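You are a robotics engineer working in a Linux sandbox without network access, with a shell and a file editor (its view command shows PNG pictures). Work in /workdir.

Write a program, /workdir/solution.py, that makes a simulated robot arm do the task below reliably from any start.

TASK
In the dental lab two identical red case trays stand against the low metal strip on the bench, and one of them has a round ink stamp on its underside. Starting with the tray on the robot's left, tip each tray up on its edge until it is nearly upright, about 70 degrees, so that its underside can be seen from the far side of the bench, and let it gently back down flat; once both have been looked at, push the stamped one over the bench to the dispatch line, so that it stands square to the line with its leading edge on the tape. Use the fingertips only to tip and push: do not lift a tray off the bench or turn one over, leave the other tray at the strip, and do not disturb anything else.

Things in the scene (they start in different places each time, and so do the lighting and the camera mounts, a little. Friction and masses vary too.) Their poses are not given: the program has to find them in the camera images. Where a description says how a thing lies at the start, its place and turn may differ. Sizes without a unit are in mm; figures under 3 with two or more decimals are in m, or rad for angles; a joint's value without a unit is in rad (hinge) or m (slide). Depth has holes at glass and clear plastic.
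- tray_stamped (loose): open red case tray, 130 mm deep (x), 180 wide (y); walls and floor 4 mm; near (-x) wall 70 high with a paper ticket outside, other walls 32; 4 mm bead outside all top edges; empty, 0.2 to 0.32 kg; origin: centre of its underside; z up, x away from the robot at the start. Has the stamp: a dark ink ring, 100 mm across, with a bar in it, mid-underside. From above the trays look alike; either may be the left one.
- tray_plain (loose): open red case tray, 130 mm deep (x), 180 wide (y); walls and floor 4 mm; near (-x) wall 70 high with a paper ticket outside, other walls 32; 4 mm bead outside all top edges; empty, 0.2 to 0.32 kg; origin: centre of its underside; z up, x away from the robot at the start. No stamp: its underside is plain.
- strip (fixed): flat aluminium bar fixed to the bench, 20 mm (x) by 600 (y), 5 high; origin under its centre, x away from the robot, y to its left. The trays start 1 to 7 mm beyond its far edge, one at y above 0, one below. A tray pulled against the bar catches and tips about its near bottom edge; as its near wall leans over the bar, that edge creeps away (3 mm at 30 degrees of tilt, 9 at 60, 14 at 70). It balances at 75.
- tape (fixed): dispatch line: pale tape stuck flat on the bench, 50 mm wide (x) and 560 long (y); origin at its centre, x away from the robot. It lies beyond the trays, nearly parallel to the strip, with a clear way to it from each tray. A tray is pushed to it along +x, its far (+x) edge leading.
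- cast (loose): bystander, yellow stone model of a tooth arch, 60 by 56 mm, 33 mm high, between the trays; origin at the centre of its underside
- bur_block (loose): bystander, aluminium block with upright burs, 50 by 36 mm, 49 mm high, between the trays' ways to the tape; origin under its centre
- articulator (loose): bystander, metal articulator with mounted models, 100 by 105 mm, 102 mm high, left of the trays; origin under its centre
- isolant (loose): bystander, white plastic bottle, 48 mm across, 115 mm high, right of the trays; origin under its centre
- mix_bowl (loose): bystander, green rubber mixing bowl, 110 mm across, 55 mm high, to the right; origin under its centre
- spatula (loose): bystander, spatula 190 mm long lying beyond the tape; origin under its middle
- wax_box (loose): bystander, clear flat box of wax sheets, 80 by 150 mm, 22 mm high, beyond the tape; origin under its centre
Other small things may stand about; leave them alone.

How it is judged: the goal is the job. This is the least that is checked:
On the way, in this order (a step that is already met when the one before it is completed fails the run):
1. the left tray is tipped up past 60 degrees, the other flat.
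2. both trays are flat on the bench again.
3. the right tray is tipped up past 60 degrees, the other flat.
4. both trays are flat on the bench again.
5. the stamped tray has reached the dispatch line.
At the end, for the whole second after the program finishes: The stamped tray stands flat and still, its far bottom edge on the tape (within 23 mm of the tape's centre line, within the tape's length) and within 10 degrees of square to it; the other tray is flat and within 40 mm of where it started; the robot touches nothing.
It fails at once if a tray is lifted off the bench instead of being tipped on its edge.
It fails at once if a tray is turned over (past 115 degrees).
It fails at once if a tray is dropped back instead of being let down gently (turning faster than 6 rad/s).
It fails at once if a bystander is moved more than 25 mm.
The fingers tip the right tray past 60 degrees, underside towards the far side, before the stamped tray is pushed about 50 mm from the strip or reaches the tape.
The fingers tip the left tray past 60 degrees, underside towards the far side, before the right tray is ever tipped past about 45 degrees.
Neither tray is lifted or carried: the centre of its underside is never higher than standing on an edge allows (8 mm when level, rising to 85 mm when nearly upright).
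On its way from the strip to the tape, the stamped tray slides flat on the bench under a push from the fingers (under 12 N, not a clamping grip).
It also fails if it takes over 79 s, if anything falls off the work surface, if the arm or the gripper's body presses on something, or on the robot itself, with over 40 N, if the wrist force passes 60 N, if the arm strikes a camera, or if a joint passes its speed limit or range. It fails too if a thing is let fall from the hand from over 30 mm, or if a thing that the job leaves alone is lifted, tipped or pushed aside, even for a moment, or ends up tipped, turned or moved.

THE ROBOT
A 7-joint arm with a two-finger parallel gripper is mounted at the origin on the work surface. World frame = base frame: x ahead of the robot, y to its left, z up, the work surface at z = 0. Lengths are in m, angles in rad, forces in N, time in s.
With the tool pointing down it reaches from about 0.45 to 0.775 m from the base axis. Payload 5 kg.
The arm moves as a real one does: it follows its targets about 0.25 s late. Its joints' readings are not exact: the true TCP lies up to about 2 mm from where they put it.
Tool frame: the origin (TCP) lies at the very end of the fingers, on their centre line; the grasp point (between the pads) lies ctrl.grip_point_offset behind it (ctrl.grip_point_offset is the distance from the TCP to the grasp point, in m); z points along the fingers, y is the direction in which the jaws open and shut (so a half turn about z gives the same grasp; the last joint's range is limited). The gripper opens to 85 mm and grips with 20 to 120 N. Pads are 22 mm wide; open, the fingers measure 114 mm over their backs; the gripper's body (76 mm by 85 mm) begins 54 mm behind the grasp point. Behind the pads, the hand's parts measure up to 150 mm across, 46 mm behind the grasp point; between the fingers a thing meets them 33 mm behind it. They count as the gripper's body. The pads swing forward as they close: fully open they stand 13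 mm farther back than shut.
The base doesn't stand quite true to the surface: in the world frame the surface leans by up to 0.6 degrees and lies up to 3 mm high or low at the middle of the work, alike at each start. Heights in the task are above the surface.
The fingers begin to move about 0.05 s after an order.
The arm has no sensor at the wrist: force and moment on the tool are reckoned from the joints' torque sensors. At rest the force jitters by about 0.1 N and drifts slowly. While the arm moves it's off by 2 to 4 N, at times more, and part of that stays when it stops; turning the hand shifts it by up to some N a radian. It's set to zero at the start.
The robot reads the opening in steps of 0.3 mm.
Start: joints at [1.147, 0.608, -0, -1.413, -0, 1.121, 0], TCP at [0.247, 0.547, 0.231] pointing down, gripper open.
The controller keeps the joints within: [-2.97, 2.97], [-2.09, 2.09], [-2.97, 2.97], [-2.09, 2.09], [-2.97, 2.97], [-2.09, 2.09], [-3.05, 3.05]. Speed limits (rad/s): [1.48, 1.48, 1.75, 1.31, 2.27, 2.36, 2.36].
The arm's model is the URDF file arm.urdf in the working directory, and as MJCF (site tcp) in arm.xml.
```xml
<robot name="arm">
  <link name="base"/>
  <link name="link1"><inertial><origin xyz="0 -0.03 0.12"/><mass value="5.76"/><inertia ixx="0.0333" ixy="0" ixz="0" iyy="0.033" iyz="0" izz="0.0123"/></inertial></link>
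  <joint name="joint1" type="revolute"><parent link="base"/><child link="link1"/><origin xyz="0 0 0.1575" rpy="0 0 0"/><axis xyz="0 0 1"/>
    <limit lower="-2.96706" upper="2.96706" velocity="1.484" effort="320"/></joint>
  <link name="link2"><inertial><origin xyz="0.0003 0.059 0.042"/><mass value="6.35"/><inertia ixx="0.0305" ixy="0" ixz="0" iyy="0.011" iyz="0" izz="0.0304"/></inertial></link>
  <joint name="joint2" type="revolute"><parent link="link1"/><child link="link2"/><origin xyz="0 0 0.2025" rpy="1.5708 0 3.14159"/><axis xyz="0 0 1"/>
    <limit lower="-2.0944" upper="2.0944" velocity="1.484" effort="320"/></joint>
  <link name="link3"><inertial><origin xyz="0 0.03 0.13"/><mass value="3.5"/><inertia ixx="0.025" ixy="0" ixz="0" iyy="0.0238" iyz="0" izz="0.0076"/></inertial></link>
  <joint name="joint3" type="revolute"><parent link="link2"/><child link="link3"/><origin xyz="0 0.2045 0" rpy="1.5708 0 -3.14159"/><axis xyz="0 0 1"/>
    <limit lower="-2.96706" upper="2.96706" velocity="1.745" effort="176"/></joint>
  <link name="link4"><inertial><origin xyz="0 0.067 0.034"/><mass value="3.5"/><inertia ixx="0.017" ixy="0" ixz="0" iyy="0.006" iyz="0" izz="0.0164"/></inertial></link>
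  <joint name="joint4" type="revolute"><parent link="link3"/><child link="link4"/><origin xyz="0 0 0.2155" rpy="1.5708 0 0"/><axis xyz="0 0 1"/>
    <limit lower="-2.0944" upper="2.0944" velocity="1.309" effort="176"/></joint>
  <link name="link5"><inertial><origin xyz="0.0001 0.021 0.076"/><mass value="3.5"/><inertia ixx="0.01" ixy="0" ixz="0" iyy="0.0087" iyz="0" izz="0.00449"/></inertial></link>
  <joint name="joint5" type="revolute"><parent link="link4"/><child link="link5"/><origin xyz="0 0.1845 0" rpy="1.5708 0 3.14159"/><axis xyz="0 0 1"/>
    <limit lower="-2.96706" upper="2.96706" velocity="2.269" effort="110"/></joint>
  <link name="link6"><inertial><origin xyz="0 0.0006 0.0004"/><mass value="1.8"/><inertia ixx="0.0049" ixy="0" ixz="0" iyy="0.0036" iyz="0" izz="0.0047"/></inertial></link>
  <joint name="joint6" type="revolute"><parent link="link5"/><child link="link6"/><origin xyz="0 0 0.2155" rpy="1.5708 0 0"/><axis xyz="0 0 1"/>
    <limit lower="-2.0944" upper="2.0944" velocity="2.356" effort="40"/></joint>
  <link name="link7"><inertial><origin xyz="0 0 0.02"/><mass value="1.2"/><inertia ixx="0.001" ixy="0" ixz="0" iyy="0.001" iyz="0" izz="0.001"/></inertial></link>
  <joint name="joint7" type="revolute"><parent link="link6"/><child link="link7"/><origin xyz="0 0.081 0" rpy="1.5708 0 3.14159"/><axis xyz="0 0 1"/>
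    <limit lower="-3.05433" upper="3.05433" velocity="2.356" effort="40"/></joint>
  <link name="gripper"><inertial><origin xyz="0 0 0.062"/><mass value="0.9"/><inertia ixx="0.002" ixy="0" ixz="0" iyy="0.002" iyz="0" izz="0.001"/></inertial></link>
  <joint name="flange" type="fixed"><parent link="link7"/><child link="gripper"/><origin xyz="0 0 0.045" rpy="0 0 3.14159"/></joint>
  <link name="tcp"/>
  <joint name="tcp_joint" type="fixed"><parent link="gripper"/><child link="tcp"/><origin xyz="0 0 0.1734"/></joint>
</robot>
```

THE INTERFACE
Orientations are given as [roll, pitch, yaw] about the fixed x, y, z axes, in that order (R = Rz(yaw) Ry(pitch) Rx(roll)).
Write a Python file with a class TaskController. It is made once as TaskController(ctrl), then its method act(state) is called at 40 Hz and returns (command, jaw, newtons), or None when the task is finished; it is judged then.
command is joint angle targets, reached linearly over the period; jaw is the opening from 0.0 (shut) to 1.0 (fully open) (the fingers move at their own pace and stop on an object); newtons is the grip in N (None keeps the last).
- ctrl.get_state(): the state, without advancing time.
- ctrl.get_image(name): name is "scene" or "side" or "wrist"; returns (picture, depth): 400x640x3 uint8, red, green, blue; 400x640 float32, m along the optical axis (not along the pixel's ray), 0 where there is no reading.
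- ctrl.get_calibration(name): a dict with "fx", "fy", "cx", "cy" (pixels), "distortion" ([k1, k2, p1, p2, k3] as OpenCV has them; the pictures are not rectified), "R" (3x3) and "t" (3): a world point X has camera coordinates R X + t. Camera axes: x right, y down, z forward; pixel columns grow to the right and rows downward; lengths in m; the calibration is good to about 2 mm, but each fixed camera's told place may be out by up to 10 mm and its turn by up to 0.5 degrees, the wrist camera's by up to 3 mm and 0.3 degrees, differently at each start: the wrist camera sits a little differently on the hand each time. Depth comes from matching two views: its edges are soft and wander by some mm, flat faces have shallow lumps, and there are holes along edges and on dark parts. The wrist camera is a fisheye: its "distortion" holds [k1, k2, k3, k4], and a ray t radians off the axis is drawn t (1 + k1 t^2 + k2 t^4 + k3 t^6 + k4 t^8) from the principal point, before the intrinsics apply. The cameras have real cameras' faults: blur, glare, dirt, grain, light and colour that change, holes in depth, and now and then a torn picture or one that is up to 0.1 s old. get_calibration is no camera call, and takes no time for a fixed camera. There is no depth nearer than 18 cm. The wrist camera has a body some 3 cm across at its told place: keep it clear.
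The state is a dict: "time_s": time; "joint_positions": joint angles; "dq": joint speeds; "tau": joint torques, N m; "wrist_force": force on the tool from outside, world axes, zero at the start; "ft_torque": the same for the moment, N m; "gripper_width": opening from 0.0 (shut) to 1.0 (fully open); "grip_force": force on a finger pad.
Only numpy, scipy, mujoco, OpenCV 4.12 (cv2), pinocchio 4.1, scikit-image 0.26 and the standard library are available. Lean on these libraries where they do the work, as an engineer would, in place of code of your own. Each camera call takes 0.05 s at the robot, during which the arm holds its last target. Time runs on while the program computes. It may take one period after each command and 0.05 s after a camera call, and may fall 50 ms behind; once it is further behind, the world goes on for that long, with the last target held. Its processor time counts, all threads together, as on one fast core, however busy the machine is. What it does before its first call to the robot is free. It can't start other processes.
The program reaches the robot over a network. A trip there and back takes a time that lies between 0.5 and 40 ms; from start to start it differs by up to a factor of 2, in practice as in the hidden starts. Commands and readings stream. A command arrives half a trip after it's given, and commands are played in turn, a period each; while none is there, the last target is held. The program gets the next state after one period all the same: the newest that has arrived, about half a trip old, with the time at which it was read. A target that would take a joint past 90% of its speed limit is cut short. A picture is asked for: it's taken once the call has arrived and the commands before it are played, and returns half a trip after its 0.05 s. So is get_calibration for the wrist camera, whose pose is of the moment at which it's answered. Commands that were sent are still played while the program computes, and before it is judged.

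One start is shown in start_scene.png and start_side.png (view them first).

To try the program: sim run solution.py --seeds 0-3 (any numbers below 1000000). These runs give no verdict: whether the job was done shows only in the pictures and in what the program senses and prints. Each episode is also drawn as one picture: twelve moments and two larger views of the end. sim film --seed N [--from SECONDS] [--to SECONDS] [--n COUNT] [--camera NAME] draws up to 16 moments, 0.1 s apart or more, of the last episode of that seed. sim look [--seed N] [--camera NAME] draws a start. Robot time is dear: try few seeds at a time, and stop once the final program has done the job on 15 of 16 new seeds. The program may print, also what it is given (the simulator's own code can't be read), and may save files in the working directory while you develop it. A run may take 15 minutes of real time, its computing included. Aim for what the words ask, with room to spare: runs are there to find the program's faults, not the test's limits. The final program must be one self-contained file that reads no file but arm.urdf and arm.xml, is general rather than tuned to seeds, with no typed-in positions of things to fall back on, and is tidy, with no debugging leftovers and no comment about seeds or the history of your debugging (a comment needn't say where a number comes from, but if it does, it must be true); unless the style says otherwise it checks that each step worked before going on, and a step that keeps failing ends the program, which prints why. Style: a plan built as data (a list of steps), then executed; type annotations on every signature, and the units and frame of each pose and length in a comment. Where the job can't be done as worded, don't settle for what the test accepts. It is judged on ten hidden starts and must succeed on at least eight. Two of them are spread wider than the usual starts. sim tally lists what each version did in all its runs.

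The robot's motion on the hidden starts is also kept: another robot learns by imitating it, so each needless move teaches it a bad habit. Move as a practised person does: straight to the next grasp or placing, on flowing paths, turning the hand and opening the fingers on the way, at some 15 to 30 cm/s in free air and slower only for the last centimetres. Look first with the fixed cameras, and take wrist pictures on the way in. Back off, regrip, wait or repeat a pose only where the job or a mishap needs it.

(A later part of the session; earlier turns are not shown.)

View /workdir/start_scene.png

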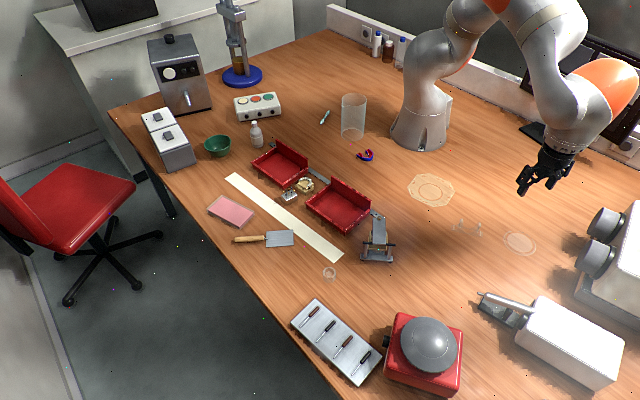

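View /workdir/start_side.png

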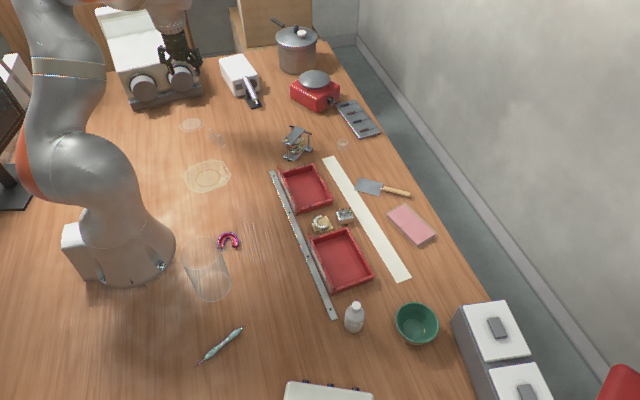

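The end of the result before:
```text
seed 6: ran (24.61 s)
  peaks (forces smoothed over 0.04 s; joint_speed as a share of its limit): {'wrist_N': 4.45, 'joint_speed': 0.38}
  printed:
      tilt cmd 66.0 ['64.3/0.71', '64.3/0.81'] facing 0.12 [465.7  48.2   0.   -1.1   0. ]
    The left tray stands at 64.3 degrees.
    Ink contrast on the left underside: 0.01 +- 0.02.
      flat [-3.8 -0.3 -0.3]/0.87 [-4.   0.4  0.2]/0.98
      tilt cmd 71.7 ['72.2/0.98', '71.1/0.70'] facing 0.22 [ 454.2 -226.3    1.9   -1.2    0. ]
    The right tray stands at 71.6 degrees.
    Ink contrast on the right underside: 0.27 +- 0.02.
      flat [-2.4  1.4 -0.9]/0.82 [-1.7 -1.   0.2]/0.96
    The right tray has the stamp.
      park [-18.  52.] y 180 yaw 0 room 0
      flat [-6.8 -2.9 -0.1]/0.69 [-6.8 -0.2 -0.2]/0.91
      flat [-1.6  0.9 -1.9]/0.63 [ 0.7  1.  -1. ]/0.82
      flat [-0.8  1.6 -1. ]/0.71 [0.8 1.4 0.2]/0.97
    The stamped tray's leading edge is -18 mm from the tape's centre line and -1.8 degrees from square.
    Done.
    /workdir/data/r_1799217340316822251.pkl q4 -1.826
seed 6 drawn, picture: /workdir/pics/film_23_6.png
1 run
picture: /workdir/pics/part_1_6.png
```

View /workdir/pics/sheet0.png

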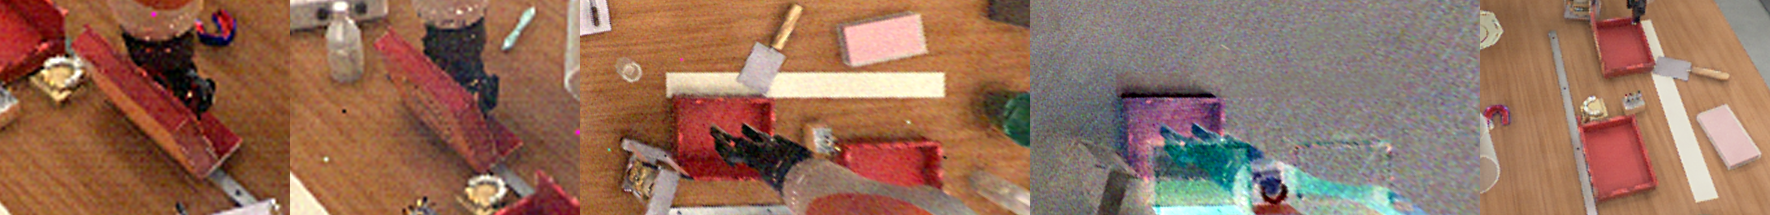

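View /workdir/pics/film_23_6.png

View /workdir/pics/part_1_6.png

```bash
cd /workdir; sed -n '385,$p' solution.py; awk 'length>110{print FILENAME": "FNR": "length}' solution.py
```

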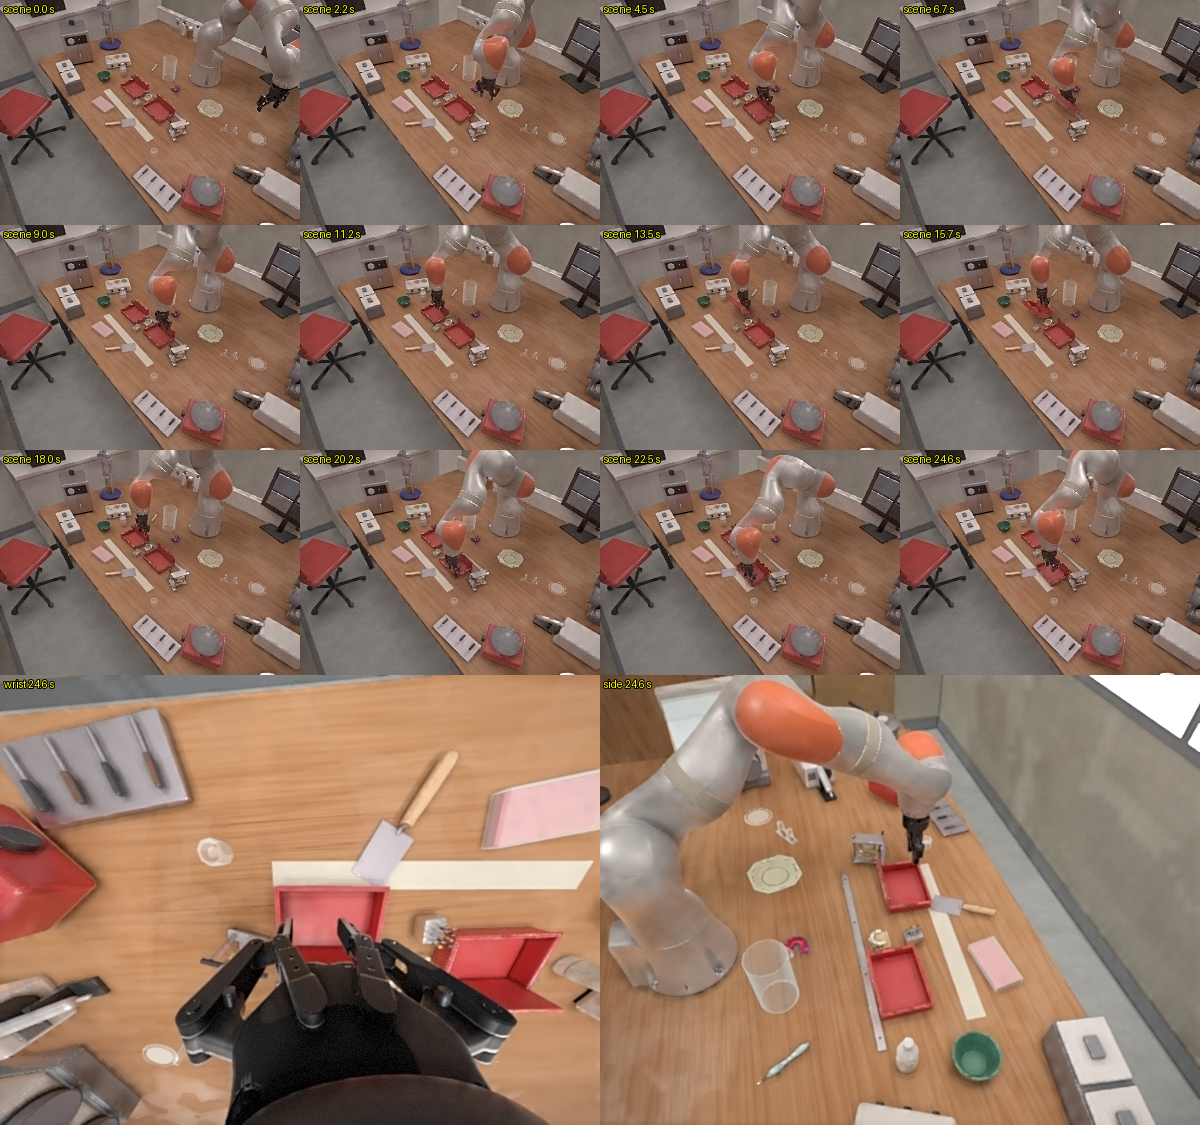

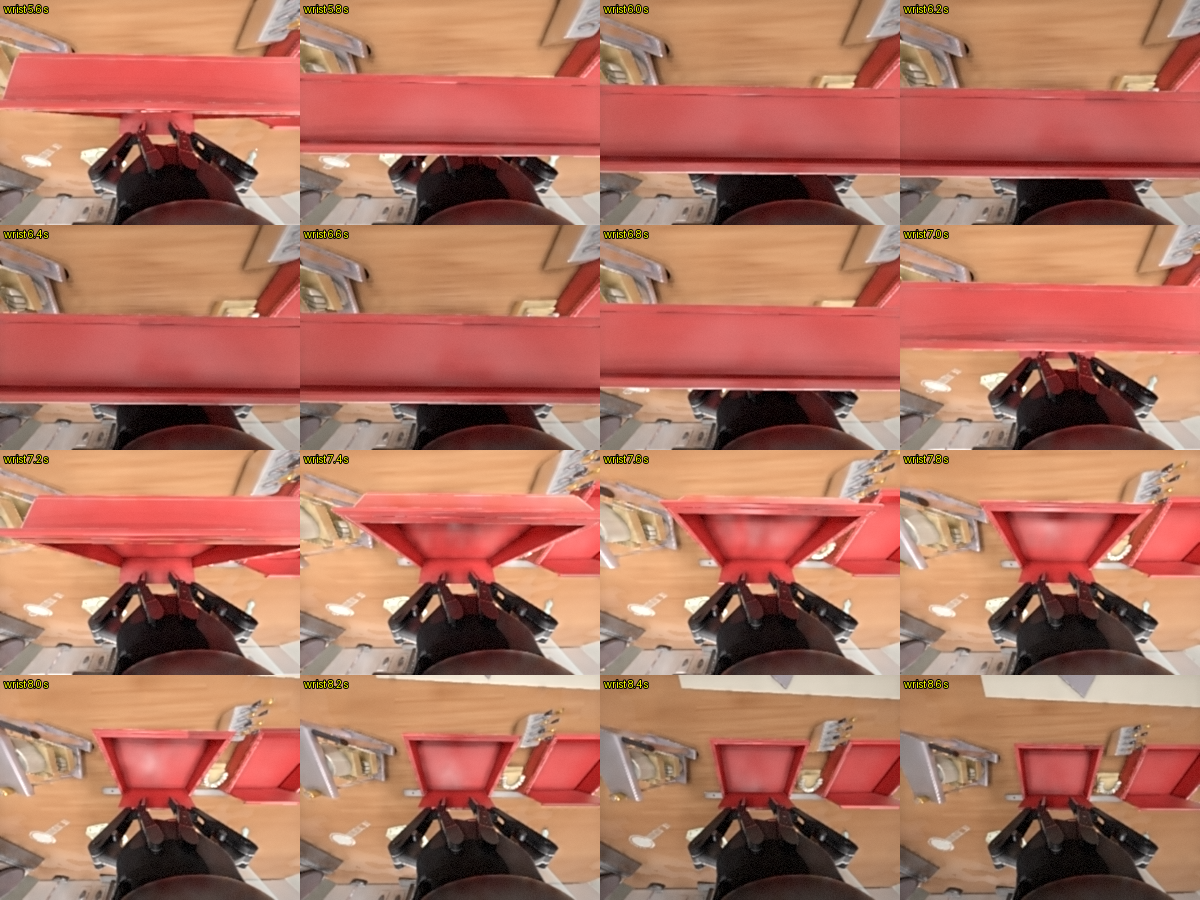

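```text
        for tray in trays.values():
            hull = cv2.convexHull(camera.project(tray.outward(EDGE_POINTS)).round().astype(np.int32))
            cv2.fillConvexPoly(covered, hull, 1)
        around = cv2.dilate(covered, np.ones((101, 101), np.uint8))
        around -= cv2.dilate(covered, np.ones((7, 7), np.uint8))
        points = camera.unproject(cv2.medianBlur(depth, 3), *np.nonzero(around))
        return cls(camera, trays, depth, points[(points[:, 2] > 0.018) & (points[:, 2] < 0.15)], [picture])

    @property
    def row(self) -> Pose:
        return row_pose(self.trays)

    def fit_tipped(self, picture: Array, side: str, tilt: float) -> tuple[Pose, float]:
        """As fit_tray, for a tray that leans on the strip at about this tilt (rad)."""
        red, slack = redness(picture), (0.0003, 0.001, 0.0, 0.01, 0.1)
        for reaches in ((8, 5), (3, 3)):
            pose, support = fit_tray(red, self.camera, tipped(self.trays[side], tilt), slack, reaches)
            tilt = min(pose.tilt, np.radians(78))
        return pose, support


# ---------------------------------------------------------------- where to park the tray

MAX_SLANT = 0.55  # sideways over forward travel that the fingertips can give a tray
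CELL = 0.002  # m
MAP_XS, MAP_YS = np.arange(-0.320, 0.080, CELL), np.arange(-0.400, 0.400, CELL)  # m, tape frame


def things_on_tape(views: Sequence[View], tape: Pose) -> Array:
    """Map of what lies over the tape (row frame) from beyond, too flat to show in depth."""
    window = np.ix_(np.abs(MAP_XS) < TAPE_WIDTH / 2 - 0.004, np.abs(MAP_YS) < TAPE_LENGTH / 2 - 0.012)
    points = plane_grid(MAP_XS, MAP_YS)[window]
    oddness = np.zeros(points.shape[:2])
    for view in views:
        pixels = view.camera.project(view.row.compose(tape).outward(points))
        differences = []
        for picture in view.pictures[:3]:  # those from before the push
            patch = cv2.GaussianBlur(sample(picture, pixels), (0, 0), 1.0)
            usual = [cv2.medianBlur(line[None].round().astype(np.uint8), 101)[0] for line in patch]
            differences.append(patch - usual)
        difference = np.linalg.norm(np.median(differences, axis=0), axis=-1)
        oddness = np.maximum(oddness, difference / (6 + 3 * np.median(difference)))
    labels, _ = ndimage.label(ndimage.binary_opening(oddness > 1, np.ones((2, 3))))
    covered = np.zeros(oddness.shape, bool)
    for label in set(labels[-1]) - {0}:
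        thing = labels == label
        covered |= thing & (oddness > 0.4 * np.median(oddness[thing]))  # without its blurred fringe
    occupied = np.zeros((len(MAP_XS), len(MAP_YS)), bool)
    occupied[window] = covered
    return occupied


def clearance_map(views: Sequence[View], tape: Pose) -> Array:
    """Signed distance (m) to the nearest bystander, mapped around the tape (row frame)."""
    points = np.vstack([view.row.compose(tape).inward(view.raised) for view in views])
    for view in views:  # depth smears at edges; the other camera sees through the smears
        points = points[~view.camera.sees_through(view.depth, view.row.compose(tape).outward(points))]
    edges = [np.append(axis, axis[-1] + CELL) - CELL / 2 for axis in (MAP_XS, MAP_YS)]
    counts = np.histogram2d(points[:, 0], points[:, 1], edges)[0]
    occupied = (counts > 0) & (ndimage.uniform_filter(counts, 5) > 0.2) | things_on_tape(views, tape)
    outside, inside = (cv2.distanceTransform(mask.astype(np.uint8), cv2.DIST_L2, 5)
                       for mask in (~occupied, occupied))
    return CELL * (np.minimum(outside, 50) - inside - 0.5)


def lead_of(tray: Pose) -> float:
    """How far (m) the leading edge of a tray (tape frame) is past the tape's centre line."""
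    return float(tray.outward(LEADING_EDGE)[0])


def plan_parking(start: Pose, clearance: Array) -> tuple[Pose, float]:
    """Where to push a tray (both tape frame), and the room (m) ahead of its leading edge there.

    Straight on, square and mid-tape is preferred; it gives way to bystanders and the tape's ends.
    """
    lead = start.outward(LEADING_EDGE)
    x, aside, yaw = (axis.reshape(-1, 1) for axis in np.meshgrid(
        np.arange(-0.018, 0.001, 0.003), np.arange(-0.060, 0.061, 0.004), np.radians([-4, -2, 0, 2, 4])))
    across, back = np.linspace(-1, 1, 31) * TRAY_WIDTH / 2, np.linspace(-TRAY_DEPTH, -WALL, 14)
    beside = np.full_like(back, TRAY_WIDTH / 2 + WALL)
    rim_x, rim_y = np.r_[np.zeros_like(across), back, back], np.r_[across, beside, -beside]
    crowding = []
    for share in np.linspace(0.2, 1.0, 6):
        turn = start.yaw + share * (yaw - start.yaw)
        xs = lead[0] + share * (x - lead[0]) + rim_x * np.cos(turn) - rim_y * np.sin(turn)
        ys = lead[1] + share * aside + rim_x * np.sin(turn) + rim_y * np.cos(turn)
        room = sample(clearance, np.dstack([ys - MAP_YS[0], xs - MAP_XS[0]]) / CELL)
        least = room.min(axis=1, keepdims=True)
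        crowding.append(0.2 * (0.018 - least).clip(0) ** 2 + 5 * (0.007 - least).clip(0) ** 2)
    off_side = (np.abs(x) + np.abs(yaw) * TRAY_WIDTH / 2 - 0.014).clip(0)
    off_end = (np.abs(lead[1] + aside) + (TRAY_WIDTH - TAPE_LENGTH) / 2 + 0.006).clip(0)
    barred = (np.abs(aside) > MAX_SLANT * (x - lead[0]) + 0.001) | (off_side > 0.008)
    cost = (np.max(crowding[:-1], axis=0) + crowding[-1] + off_side ** 2 + 0.5 * off_end ** 2
            + 0.02 * x ** 2 + 0.01 * aside ** 2 + (0.07 * yaw) ** 2 + barred)
    best = cost.argmin()
    edge = Pose(x[best, 0], lead[1] + aside[best, 0], 0.0, yaw[best, 0])
    return edge.compose(Pose(-TRAY_DEPTH, 0.0, 0.0, 0.0)), float(room[best, :len(across)].min())


# ---------------------------------------------------------------- the arm and its paths
# A hand pose is [x, y, z, yaw]: the point midway between the fingertips' ends (m, world frame)
# and the hand's heading (rad). The fingers point down, side by side, the wrist camera outward.

PERIOD = 0.025         # s
JAW, GRIP = 0.6, 20.0  # opening (0..1) that spreads the fingertips along a wall; N
TIP_RETREAT = 0.006    # m that the fingertips' bearing corners stand behind the TCP at that opening
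PAD_HALF = 0.011       # m, half a pad's width
WRIST_LENGTH = 0.2994  # m from the wrist's centre to the TCP
SHOULDER_HEIGHT = 0.360       # m, world frame
WRIST_SPANS = (0.416, 0.790)  # m from the shoulder, within which the elbow is in its range
BODY_HALF = 0.038      # m, half the thickness of the gripper's body


def lean_for(hand: Array) -> float:
    """How far (rad) the hand must lean away from the robot for a hand pose to be in reach."""
    radius = np.hypot(hand[0], hand[1])
    rise = hand[2] - TIP_RETREAT + WRIST_LENGTH - SHOULDER_HEIGHT
    lacking = np.clip(radius, *np.sqrt(np.square(WRIST_SPANS) - rise ** 2)) - radius
    return float(lacking / WRIST_LENGTH / np.cos(np.arctan2(hand[1], hand[0]) - hand[3]))


class Arm:
    """Kinematics, with joint 3 held so that the elbow stays up."""

    def __init__(self) -> None:
        self.model = mujoco.MjModel.from_xml_path("arm.xml")
        self.data = mujoco.MjData(self.model)
        self.site = self.model.site("tcp").id

    def tcp(self, joints: Array) -> tuple[Array, Array]:
        """The TCP's position (m) and rotation matrix, world frame."""
        self.data.qpos[:] = joints
        mujoco.mj_kinematics(self.model, self.data)
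        mujoco.mj_comPos(self.model, self.data)
        return self.data.site_xpos[self.site].copy(), self.data.site_xmat[self.site].reshape(3, 3).copy()

    def hand(self, joints: Array) -> Array:
        position, rotation = self.tcp(joints)
        return np.append(position - TIP_RETREAT * rotation[:, 2], np.arctan2(rotation[1, 0], rotation[0, 0]))

    def solve(self, hand: Array, joints: Array) -> Array:
        """Joint angles near the given ones for a hand pose; the hand leans only to gain reach."""
        wanted = Rotation.from_euler("xyz", [np.pi, lean_for(hand), hand[3]]).as_matrix()
        jacobian = np.zeros((6, 7))
        for _ in range(20):
            position, rotation = self.tcp(joints)
            error = np.append(hand[:3] + TIP_RETREAT * wanted[:, 2] - position,
                              Rotation.from_matrix(wanted @ rotation.T).as_rotvec())
            if np.abs(error).max() < 1e-5 and np.all(np.abs(joints) < self.model.jnt_range[:, 1] - 0.01):
                return joints
            mujoco.mj_jacSite(self.model, self.data, jacobian[:3], jacobian[3:], self.site)
            jacobian[:, 2] = 0.0
            joints = joints + np.linalg.lstsq(jacobian, error, rcond=1e-4)[0]
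        raise StepFailed(f"the hand pose {hand.round(3)} is out of reach")


def hand_at(frame: Pose, x: float, y: float, z: float) -> Array:
    """The hand pose at a point (m) of a level frame given in the world, and square to it."""
    return np.append(frame.outward([x, y, z]), frame.yaw)


def at_height(hand: Array, z: float) -> Array:
    """The hand pose straight above or below another, at z (m, world frame)."""
    return np.array([hand[0], hand[1], z, hand[3]])


def curve(*hands: Array) -> Array:
    """A smooth path of hand poses from the first to the last, rounding those between."""
    degree = min(len(hands) - 1, 2)
    knots = np.r_[np.zeros(degree), np.linspace(0, 1, len(hands) - degree + 1), np.ones(degree)]
    return BSpline(knots, np.array(hands), degree)(np.linspace(0, 1, 120))


def paced(legs: Sequence[tuple[Array, float]], acceleration: float) -> Array:
    """Hand poses a period apart, from rest to rest, along legs of (path, top speed in m/s)."""
    path = np.vstack([poses for poses, _ in legs])
    squared = np.concatenate([np.full(len(poses), speed ** 2) for poses, speed in legs])
    squared[[0, -1]] = 0.0
    steps = np.linalg.norm(np.diff(path, axis=0) * [1, 1, 1, 0.1], axis=1) + 1e-9
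    ramp = 2 * acceleration * np.r_[0.0, np.cumsum(steps)]
    squared = np.minimum(np.minimum.accumulate(squared - ramp) + ramp,
                         np.minimum.accumulate((squared + ramp)[::-1])[::-1] - ramp)
    speeds = np.sqrt(squared.clip(0))
    times = np.r_[0.0, np.cumsum(2 * steps / (speeds[1:] + speeds[:-1]))]
    ticks = np.arange(-PERIOD, times[-1] + 3 * PERIOD, PERIOD)
    poses = np.column_stack([np.interp(ticks, times, column) for column in path.T])
    return ndimage.uniform_filter1d(poses, 5, axis=0, mode="nearest")


# ---------------------------------------------------------------- tipping a tray

MIN_TILT, FIRST_TILT, SHOW_TILT, MAX_TILT = np.radians([66, 69, 70, 72])  # it balances at 75 degrees


def tipping_arc(strip: Pose, tilts: Array, holds: Array | float) -> Array:
    """Hand poses that hold a tray at the tilts (rad), the fingertips inside its near wall.

    strip: the foot of the strip's far edge at this tray, world frame; holds: m up the wall.
    """
    creep = STRIP_HEIGHT * np.tan(tilts)
    xs = creep - holds * np.sin(tilts) + WALL * np.cos(tilts) + PAD_HALF
    zs = holds * np.cos(tilts) + WALL * np.sin(tilts)
    points = strip.outward(np.column_stack([xs, np.zeros_like(xs), zs]))
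    return np.column_stack([points, np.full_like(xs, strip.yaw)])


def body_clearance(strip: Pose, tilt: float, hold: float) -> float:
    """Room (m) between the gripper's body and the raised far wall; arguments as in tipping_arc."""
    hand = tipping_arc(strip, np.array([tilt]), hold)[0]
    tray = Pose(STRIP_HEIGHT * np.tan(tilt), 0.0, 0.0, 0.0, tilt)  # in the strip's frame
    x, _, z = tray.outward([TRAY_DEPTH - WALL, 0.0, TRAY_BOXES[0, 1, 2]]) - strip.inward(hand[:3])
    lean = lean_for(hand)
    return float(x * np.cos(lean) - z * np.sin(lean) - BODY_HALF)


def plan_tipping(strip: Pose, tilt: float) -> tuple[float, float]:
    """The hold (m up the near wall) and the tilt (rad, at most this one) that keep the body clear."""
    holds = np.linspace(0.051, 0.058, 8)
    hold = next((hold for hold in holds if body_clearance(strip, tilt, hold) > 0.008), holds[-1])
    tilts = np.linspace(tilt, MIN_TILT, 13)
    return hold, next((tilt for tilt in tilts if body_clearance(strip, tilt, hold) > 0.002), MIN_TILT)


# ---------------------------------------------------------------- the plan and its execution

FREE_SPEED, FREE_ACCELERATION = 0.28, 0.7  # m/s, m/s^2
NEAR_SPEED, PUSH_SPEED = 0.05, 0.07        # m/s
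RAISE_SPEED, LOWER_SPEED = 0.045, 0.035    # m/s, of the fingertips
GENTLE_ACCELERATION = 0.15                 # m/s^2
ENTRY = (0.040, 0.0, 0.062)  # m, tray frame: where the fingertips come in, clear of the near wall
CROSSING_HEIGHT = 0.105      # m above the bench, over the things between the trays
APPROACH_HEIGHT = 0.200      # m above the bench, to come in over the tall things beside the trays
GOOD_FACING = 0.13           # see facing(): enough of a view to read the underside easily
MAX_FORCE = 20.0             # N
ATTEMPTS = 3

Motion = Iterable[Command]


@dataclass(frozen=True)
class Step:
    """One step of the plan. Its action gives the commands, and raises StepFailed if it went wrong."""
    name: str
    action: Callable[..., Motion]
    arguments: tuple[str, ...] = ()


class TaskController:
    def __init__(self, ctrl: Any) -> None:
        self.ctrl = ctrl
        self.arm = Arm()
        self.state = ctrl.get_state()
        self.joints = np.array(self.state["joint_positions"])  # last commanded, rad
        self.hand = self.arm.hand(self.joints)                 # last commanded hand pose
        self.views: dict[str, View] = {}
        self.tape: Optional[Pose] = None     # row frame
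        self.trays: dict[str, Pose] = {}     # starting poses by the wrist camera, world frame
        self.wrist_height_error = 0.0        # m
        self.resting: dict[str, Pose] = {}   # poses after being let down, tape frame
        self.strip: Optional[Pose] = None    # at the tray in hand, see tipping_arc()
        self.hold = 0.0                      # m up its near wall
        self.held_tilt: Optional[float] = None  # rad, commanded while the fingertips hold a tray
        self.tilt_shortfall = 0.0            # rad, commanded less measured tilt
        self.shown: dict[str, Pose] = {}     # tipped poses, the scene camera's bench frame
        self.evidence: dict[str, float] = {}  # see stamp_evidence()
        self.stamped = ""                    # its side
        self.commands = self.execute(self.plan())

    def plan(self) -> list[Step]:
        steps = [Step("survey the bench", self.survey)]
        for side in SIDES:
            steps += [Step(f"reach into the {side} tray", self.reach, (side,)),
                      Step(f"locate the {side} tray", self.locate, (side,)),
                      Step(f"tip the {side} tray", self.tip, (side,)),
                      Step(f"read the {side} underside", self.read, (side,)),
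                      Step(f"let the {side} tray down", self.let_down, (side,))]
        return steps + [Step("choose the stamped tray", self.choose),
                        Step("push it to the dispatch line", self.push),
                        Step("withdraw", self.withdraw)]

    def act(self, state: dict[str, Any]) -> Optional[Command]:
        self.state = state
        return next(self.commands, None)

    def execute(self, steps: list[Step]) -> Iterator[Command]:
        for step in steps:
            for attempt in range(1, ATTEMPTS + 1):
                try:
                    yield from step.action(*step.arguments)
                    break
                except StepFailed as failure:
                    print(f"'{step.name}' failed (attempt {attempt} of {ATTEMPTS}): {failure}")
            else:
                print(f"Stopping: could not {step.name}.")
                with contextlib.suppress(StepFailed):
                    yield from self.release()
                return
        print("Done.")

    # ------------------------------------------------------------ moving

    def move(self, legs: Sequence[tuple[Array, float]], acceleration: float) -> Motion:
        """Follow legs as in paced(), unless the hand meets something firm."""
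        for hand in paced(legs, acceleration):
            if np.linalg.norm(self.state["wrist_force"]) > MAX_FORCE:
                raise StepFailed("the hand is pressing on something")
            self.joints, self.hand = self.arm.solve(hand, self.joints), hand
            yield self.joints, JAW, GRIP

    def catch_up(self, within: float) -> Motion:
        """Let the lagging arm come within this distance (m) of its target."""
        for _ in range(round(1.5 / PERIOD)):
            if np.linalg.norm((self.arm.hand(self.state["joint_positions"]) - self.hand)[:3]) < within:
                return
            yield self.joints, JAW, GRIP
        raise StepFailed("the arm did not reach its target")

    def release(self) -> Motion:
        """Let a held tray down and come away from its wall.

        The fingertips ride up the wall on the way. That draws the crept heel back to the strip
        early; left out there, it would slip back all at once as the load grows.
        """
        if self.held_tilt is None:
            return
        tilts = np.linspace(self.held_tilt, 0.0, 80)
        holds = np.interp(tilts, np.radians([30, 62]), [min(self.hold + 0.008, 0.061), self.hold])
        arc = tipping_arc(self.strip, tilts, holds)
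        away = curve(arc[-1], hand_at(self.strip, WALL + PAD_HALF + 0.014, 0.0, holds[-1]))
        yield from self.move([(arc, LOWER_SPEED), (away, LOWER_SPEED)], GENTLE_ACCELERATION)
        self.held_tilt = None

    # ------------------------------------------------------------ measuring

    def measure_tilt(self, side: str, expected: float) -> float:
        """A held tray's tilt (rad) by the fixed cameras."""
        fits = {name: view.fit_tipped(self.ctrl.get_image(name)[0], side, expected)
                for name, view in self.views.items()}
        tilts = [pose.tilt for pose, support in fits.values() if support > MIN_SUPPORT]
        if not tilts:
            raise StepFailed("the tray has not come up with the fingertips")
        self.shown[side] = fits["scene"][0]
        return float(np.mean(tilts))

    def measure_flat(self, expected: Pose) -> Pose:
        """The pose of a tray that should stand flat near the expected one (both tape frame)."""
        poses = []
        for name, view in self.views.items():
            view.pictures.append(self.ctrl.get_image(name)[0])
            tape = view.row.compose(self.tape)
            pose, support = fit_tray(redness(view.pictures[-1]), view.camera, tape.compose(expected), FLAT_SLACK)
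            if support > MIN_SUPPORT:
                poses.append(tape.relative(pose))
        if not poses:
            raise StepFailed("the tray does not stand flat where it should")
        return mean_pose(poses)

    def rough_pose(self, side: str) -> Pose:
        """A tray's starting pose by the fixed cameras: the world frame, to a centimetre or two."""
        return mean_pose([view.trays[side] for view in self.views.values()])

    # ------------------------------------------------------------ the steps

    def survey(self) -> Motion:
        """Find the trays and the tape. Only the scene camera, which sees the undersides, is a must."""
        tapes = []
        for name in FIXED_CAMERAS:
            try:
                view = View.of(*self.ctrl.get_image(name), Camera(self.ctrl.get_calibration(name)))
                self.views[name] = view
                tapes.append(view.row.relative(find_tape(view.pictures[0], view.camera, view.row)))
            except StepFailed as failure:
                print(f"In the {name} camera, {failure}.")
        if "scene" not in self.views or not tapes:
            raise StepFailed("the trays or the tape were not found")
        if np.ptp([tape.x for tape in tapes]) > 0.008:
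            raise StepFailed("the cameras disagree about the tape")
        self.tape = mean_pose(tapes)
        return ()

    def reach(self, side: str) -> Motion:
        tray = self.rough_pose(side)
        if self.hand[2] > CROSSING_HEIGHT:
            via = [hand_at(tray, *ENTRY[:2], APPROACH_HEIGHT)]
        else:
            via = [at_height(self.hand, CROSSING_HEIGHT), hand_at(tray, *ENTRY[:2], CROSSING_HEIGHT)]
        yield from self.move([(curve(self.hand, *via, hand_at(tray, *ENTRY)), FREE_SPEED)], FREE_ACCELERATION)
        yield from self.catch_up(0.002)

    def locate(self, side: str) -> Motion:
        """Fix the tray in the world frame by its outline in the wrist camera."""
        red = redness(self.ctrl.get_image("wrist")[0])
        camera = Camera(self.ctrl.get_calibration("wrist"))
        rough = self.rough_pose(side)
        pose, support = fit_tray(red, camera, rough, (0.02, 0.02, 0.005, 0.1, 0.0), (24, 12, 5, 3))
        if support < 0.4 or np.hypot(pose.x - rough.x, pose.y - rough.y) > 0.03:
            raise StepFailed("the wrist camera does not see the tray where it should be")
        if not self.trays:  # its mount is less true than the bench: trust only differences in height
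            self.wrist_height_error = pose.z
        self.trays[side] = replace(pose, z=np.clip(pose.z - self.wrist_height_error, -0.003, 0.003))
        self.strip = self.trays[side].compose(Pose(-STRIP_GAP, 0.0, 0.0, 0.0))
        return ()

    def tip(self, side: str) -> Motion:
        """Draw the near wall back over the strip, then trim the tilt to what the cameras measure."""
        yield from self.release()
        scene = self.views["scene"]
        lacking = GOOD_FACING - facing(scene.camera, tipped(scene.trays[side], SHOW_TILT))
        self.hold, wanted = plan_tipping(self.strip, np.clip(SHOW_TILT + lacking, SHOW_TILT, MAX_TILT))
        aim = wanted if self.shown else min(wanted, FIRST_TILT)  # wary until the shortfall is known
        for _ in range(4):
            tilts = np.linspace(self.held_tilt or 0.0, min(aim + self.tilt_shortfall, np.radians(79)), 80)
            arc = tipping_arc(self.strip, tilts, self.hold)
            legs = [(arc, RAISE_SPEED)]
            if self.held_tilt is None:
                via = hand_at(self.strip, WALL + PAD_HALF + 0.018, 0.0, self.hold)
                legs.insert(0, (curve(self.hand, via, arc[0]), NEAR_SPEED))
            yield from self.move(legs, GENTLE_ACCELERATION)
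            self.held_tilt = tilts[-1]
            yield from self.catch_up(0.0006)
            tilt = self.measure_tilt(side, aim)
            self.tilt_shortfall, aim = self.held_tilt - tilt, wanted
            if wanted - np.radians(1.0 if lacking > 0 else 2.5) < tilt < MAX_TILT + np.radians(1.5):
                print(f"The {side} tray stands at {np.degrees(tilt):.1f} degrees.")
                return
        raise StepFailed(f"the tray stays at {np.degrees(tilt):.0f} degrees")

    def read(self, side: str) -> Motion:
        """Average scene pictures until the underside is clearly stamped or clearly plain."""
        scene, total = self.views["scene"], 0.0
        for count in range(1, 13):
            total = total + self.ctrl.get_image("scene")[0].astype(np.float32)
            if count % 2 == 0:
                pose, _ = scene.fit_tipped(total / count, side, self.shown[side].tilt)
                contrast, error = ink_contrast(total / count, scene.camera, pose)
                self.evidence[side] = stamp_evidence(contrast, error)
                if not -3 < self.evidence[side] < 8:
                    break
        print(f"Ink contrast on the {side} underside: {contrast:.2f} +- {error:.2f}.")
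        return ()

    def let_down(self, side: str) -> Motion:
        yield from self.release()
        scene = self.views["scene"]
        start = scene.row.compose(self.tape).relative(scene.trays[side])
        pose = self.resting[side] = self.measure_flat(start)
        if np.hypot(pose.x - start.x, pose.y - start.y) > 0.03:
            raise StepFailed("the tray has left its place at the strip")

    def choose(self) -> Motion:
        """Exactly one tray is stamped: take the likelier of the two possibilities."""
        log_odds = self.evidence["left"] - self.evidence["right"]
        if abs(log_odds) < 2:
            raise StepFailed("the undersides cannot be told apart")
        self.stamped = "left" if log_odds > 0 else "right"
        print(f"The {self.stamped} tray has the stamp.")
        return ()

    def push(self) -> Motion:
        """Push on the inside of the far wall, so that the tray trails square behind the fingertips."""
        tape = row_pose(self.trays).compose(self.tape)  # world frame
        tray = self.resting[self.stamped]
        goal, room = plan_parking(tray, clearance_map(list(self.views.values()), self.tape))
        travel = tray.inward(goal.outward(LEADING_EDGE)) - LEADING_EDGE  # m, tray frame
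        # The fingertips' place (m, tray frame) puts the line of push through the tray's middle.
        x, z = TRAY_DEPTH - WALL - PAD_HALF, 0.017
        y = np.clip(TRAY_DEPTH / 2 * travel[1] / max(travel[0], 0.03), -0.034, 0.034)
        start = tape.compose(tray)
        ready, touching = hand_at(start, x - 0.012, y, z), hand_at(start, x + 0.004, y, z)
        if abs(start.inward(self.hand[:3])[1]) < TRAY_WIDTH / 2:
            via = [hand_at(start, x - 0.035, y, z)]
        else:
            via = [at_height(self.hand, CROSSING_HEIGHT), hand_at(start, x - 0.050, y, CROSSING_HEIGHT),
                   hand_at(start, x - 0.035, y, z)]
        legs = [(curve(self.hand, *via, ready), FREE_SPEED), (curve(ready, touching), NEAR_SPEED)]
        # With little room ahead, stop short and finish on a fresh measurement.
        short = 0.006 if room < 0.009 else 0.0
        tolerance = np.clip(lead_of(goal) + 0.018, 0.001, 0.008)  # m; less by the tape's near edge
        legs.append((curve(touching, hand_at(tape.compose(goal), x - short, y, z)), PUSH_SPEED))
        for _ in range(4):
            yield from self.move(legs, FREE_ACCELERATION)
            yield from self.catch_up(0.0008)
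            tray = self.resting[self.stamped] = self.measure_flat(goal)
            remaining = lead_of(goal) - lead_of(tray)
            if remaining < tolerance:
                return
            onward = self.hand + np.append(remaining * tape.rotation()[:, 0], 0.0)
            legs = [(curve(self.hand, onward), NEAR_SPEED)]
        raise StepFailed(f"the tray stays {1000 * remaining:.0f} mm short")

    def withdraw(self) -> Motion:
        """Leave the wall, rise out of the tray and check how it stands."""
        if self.hand[2] < CROSSING_HEIGHT / 2:
            back = hand_at(Pose(*self.hand), -0.015, 0.0, 0.004)
            path = curve(self.hand, back, at_height(back, CROSSING_HEIGHT))
            yield from self.move([(path, FREE_SPEED)], FREE_ACCELERATION)
        tray = self.measure_flat(self.resting[self.stamped])
        report = (f"leading edge is {1000 * lead_of(tray):+.0f} mm from the tape's centre line "
                  f"and {np.degrees(tray.yaw):+.1f} degrees from square")
        if abs(lead_of(tray)) > 0.022 or abs(tray.yaw) > np.radians(7):
            raise StepFailed(f"the tray's {report}")
        print(f"The stamped tray's {report}.")
solution.py: 735: 113
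```

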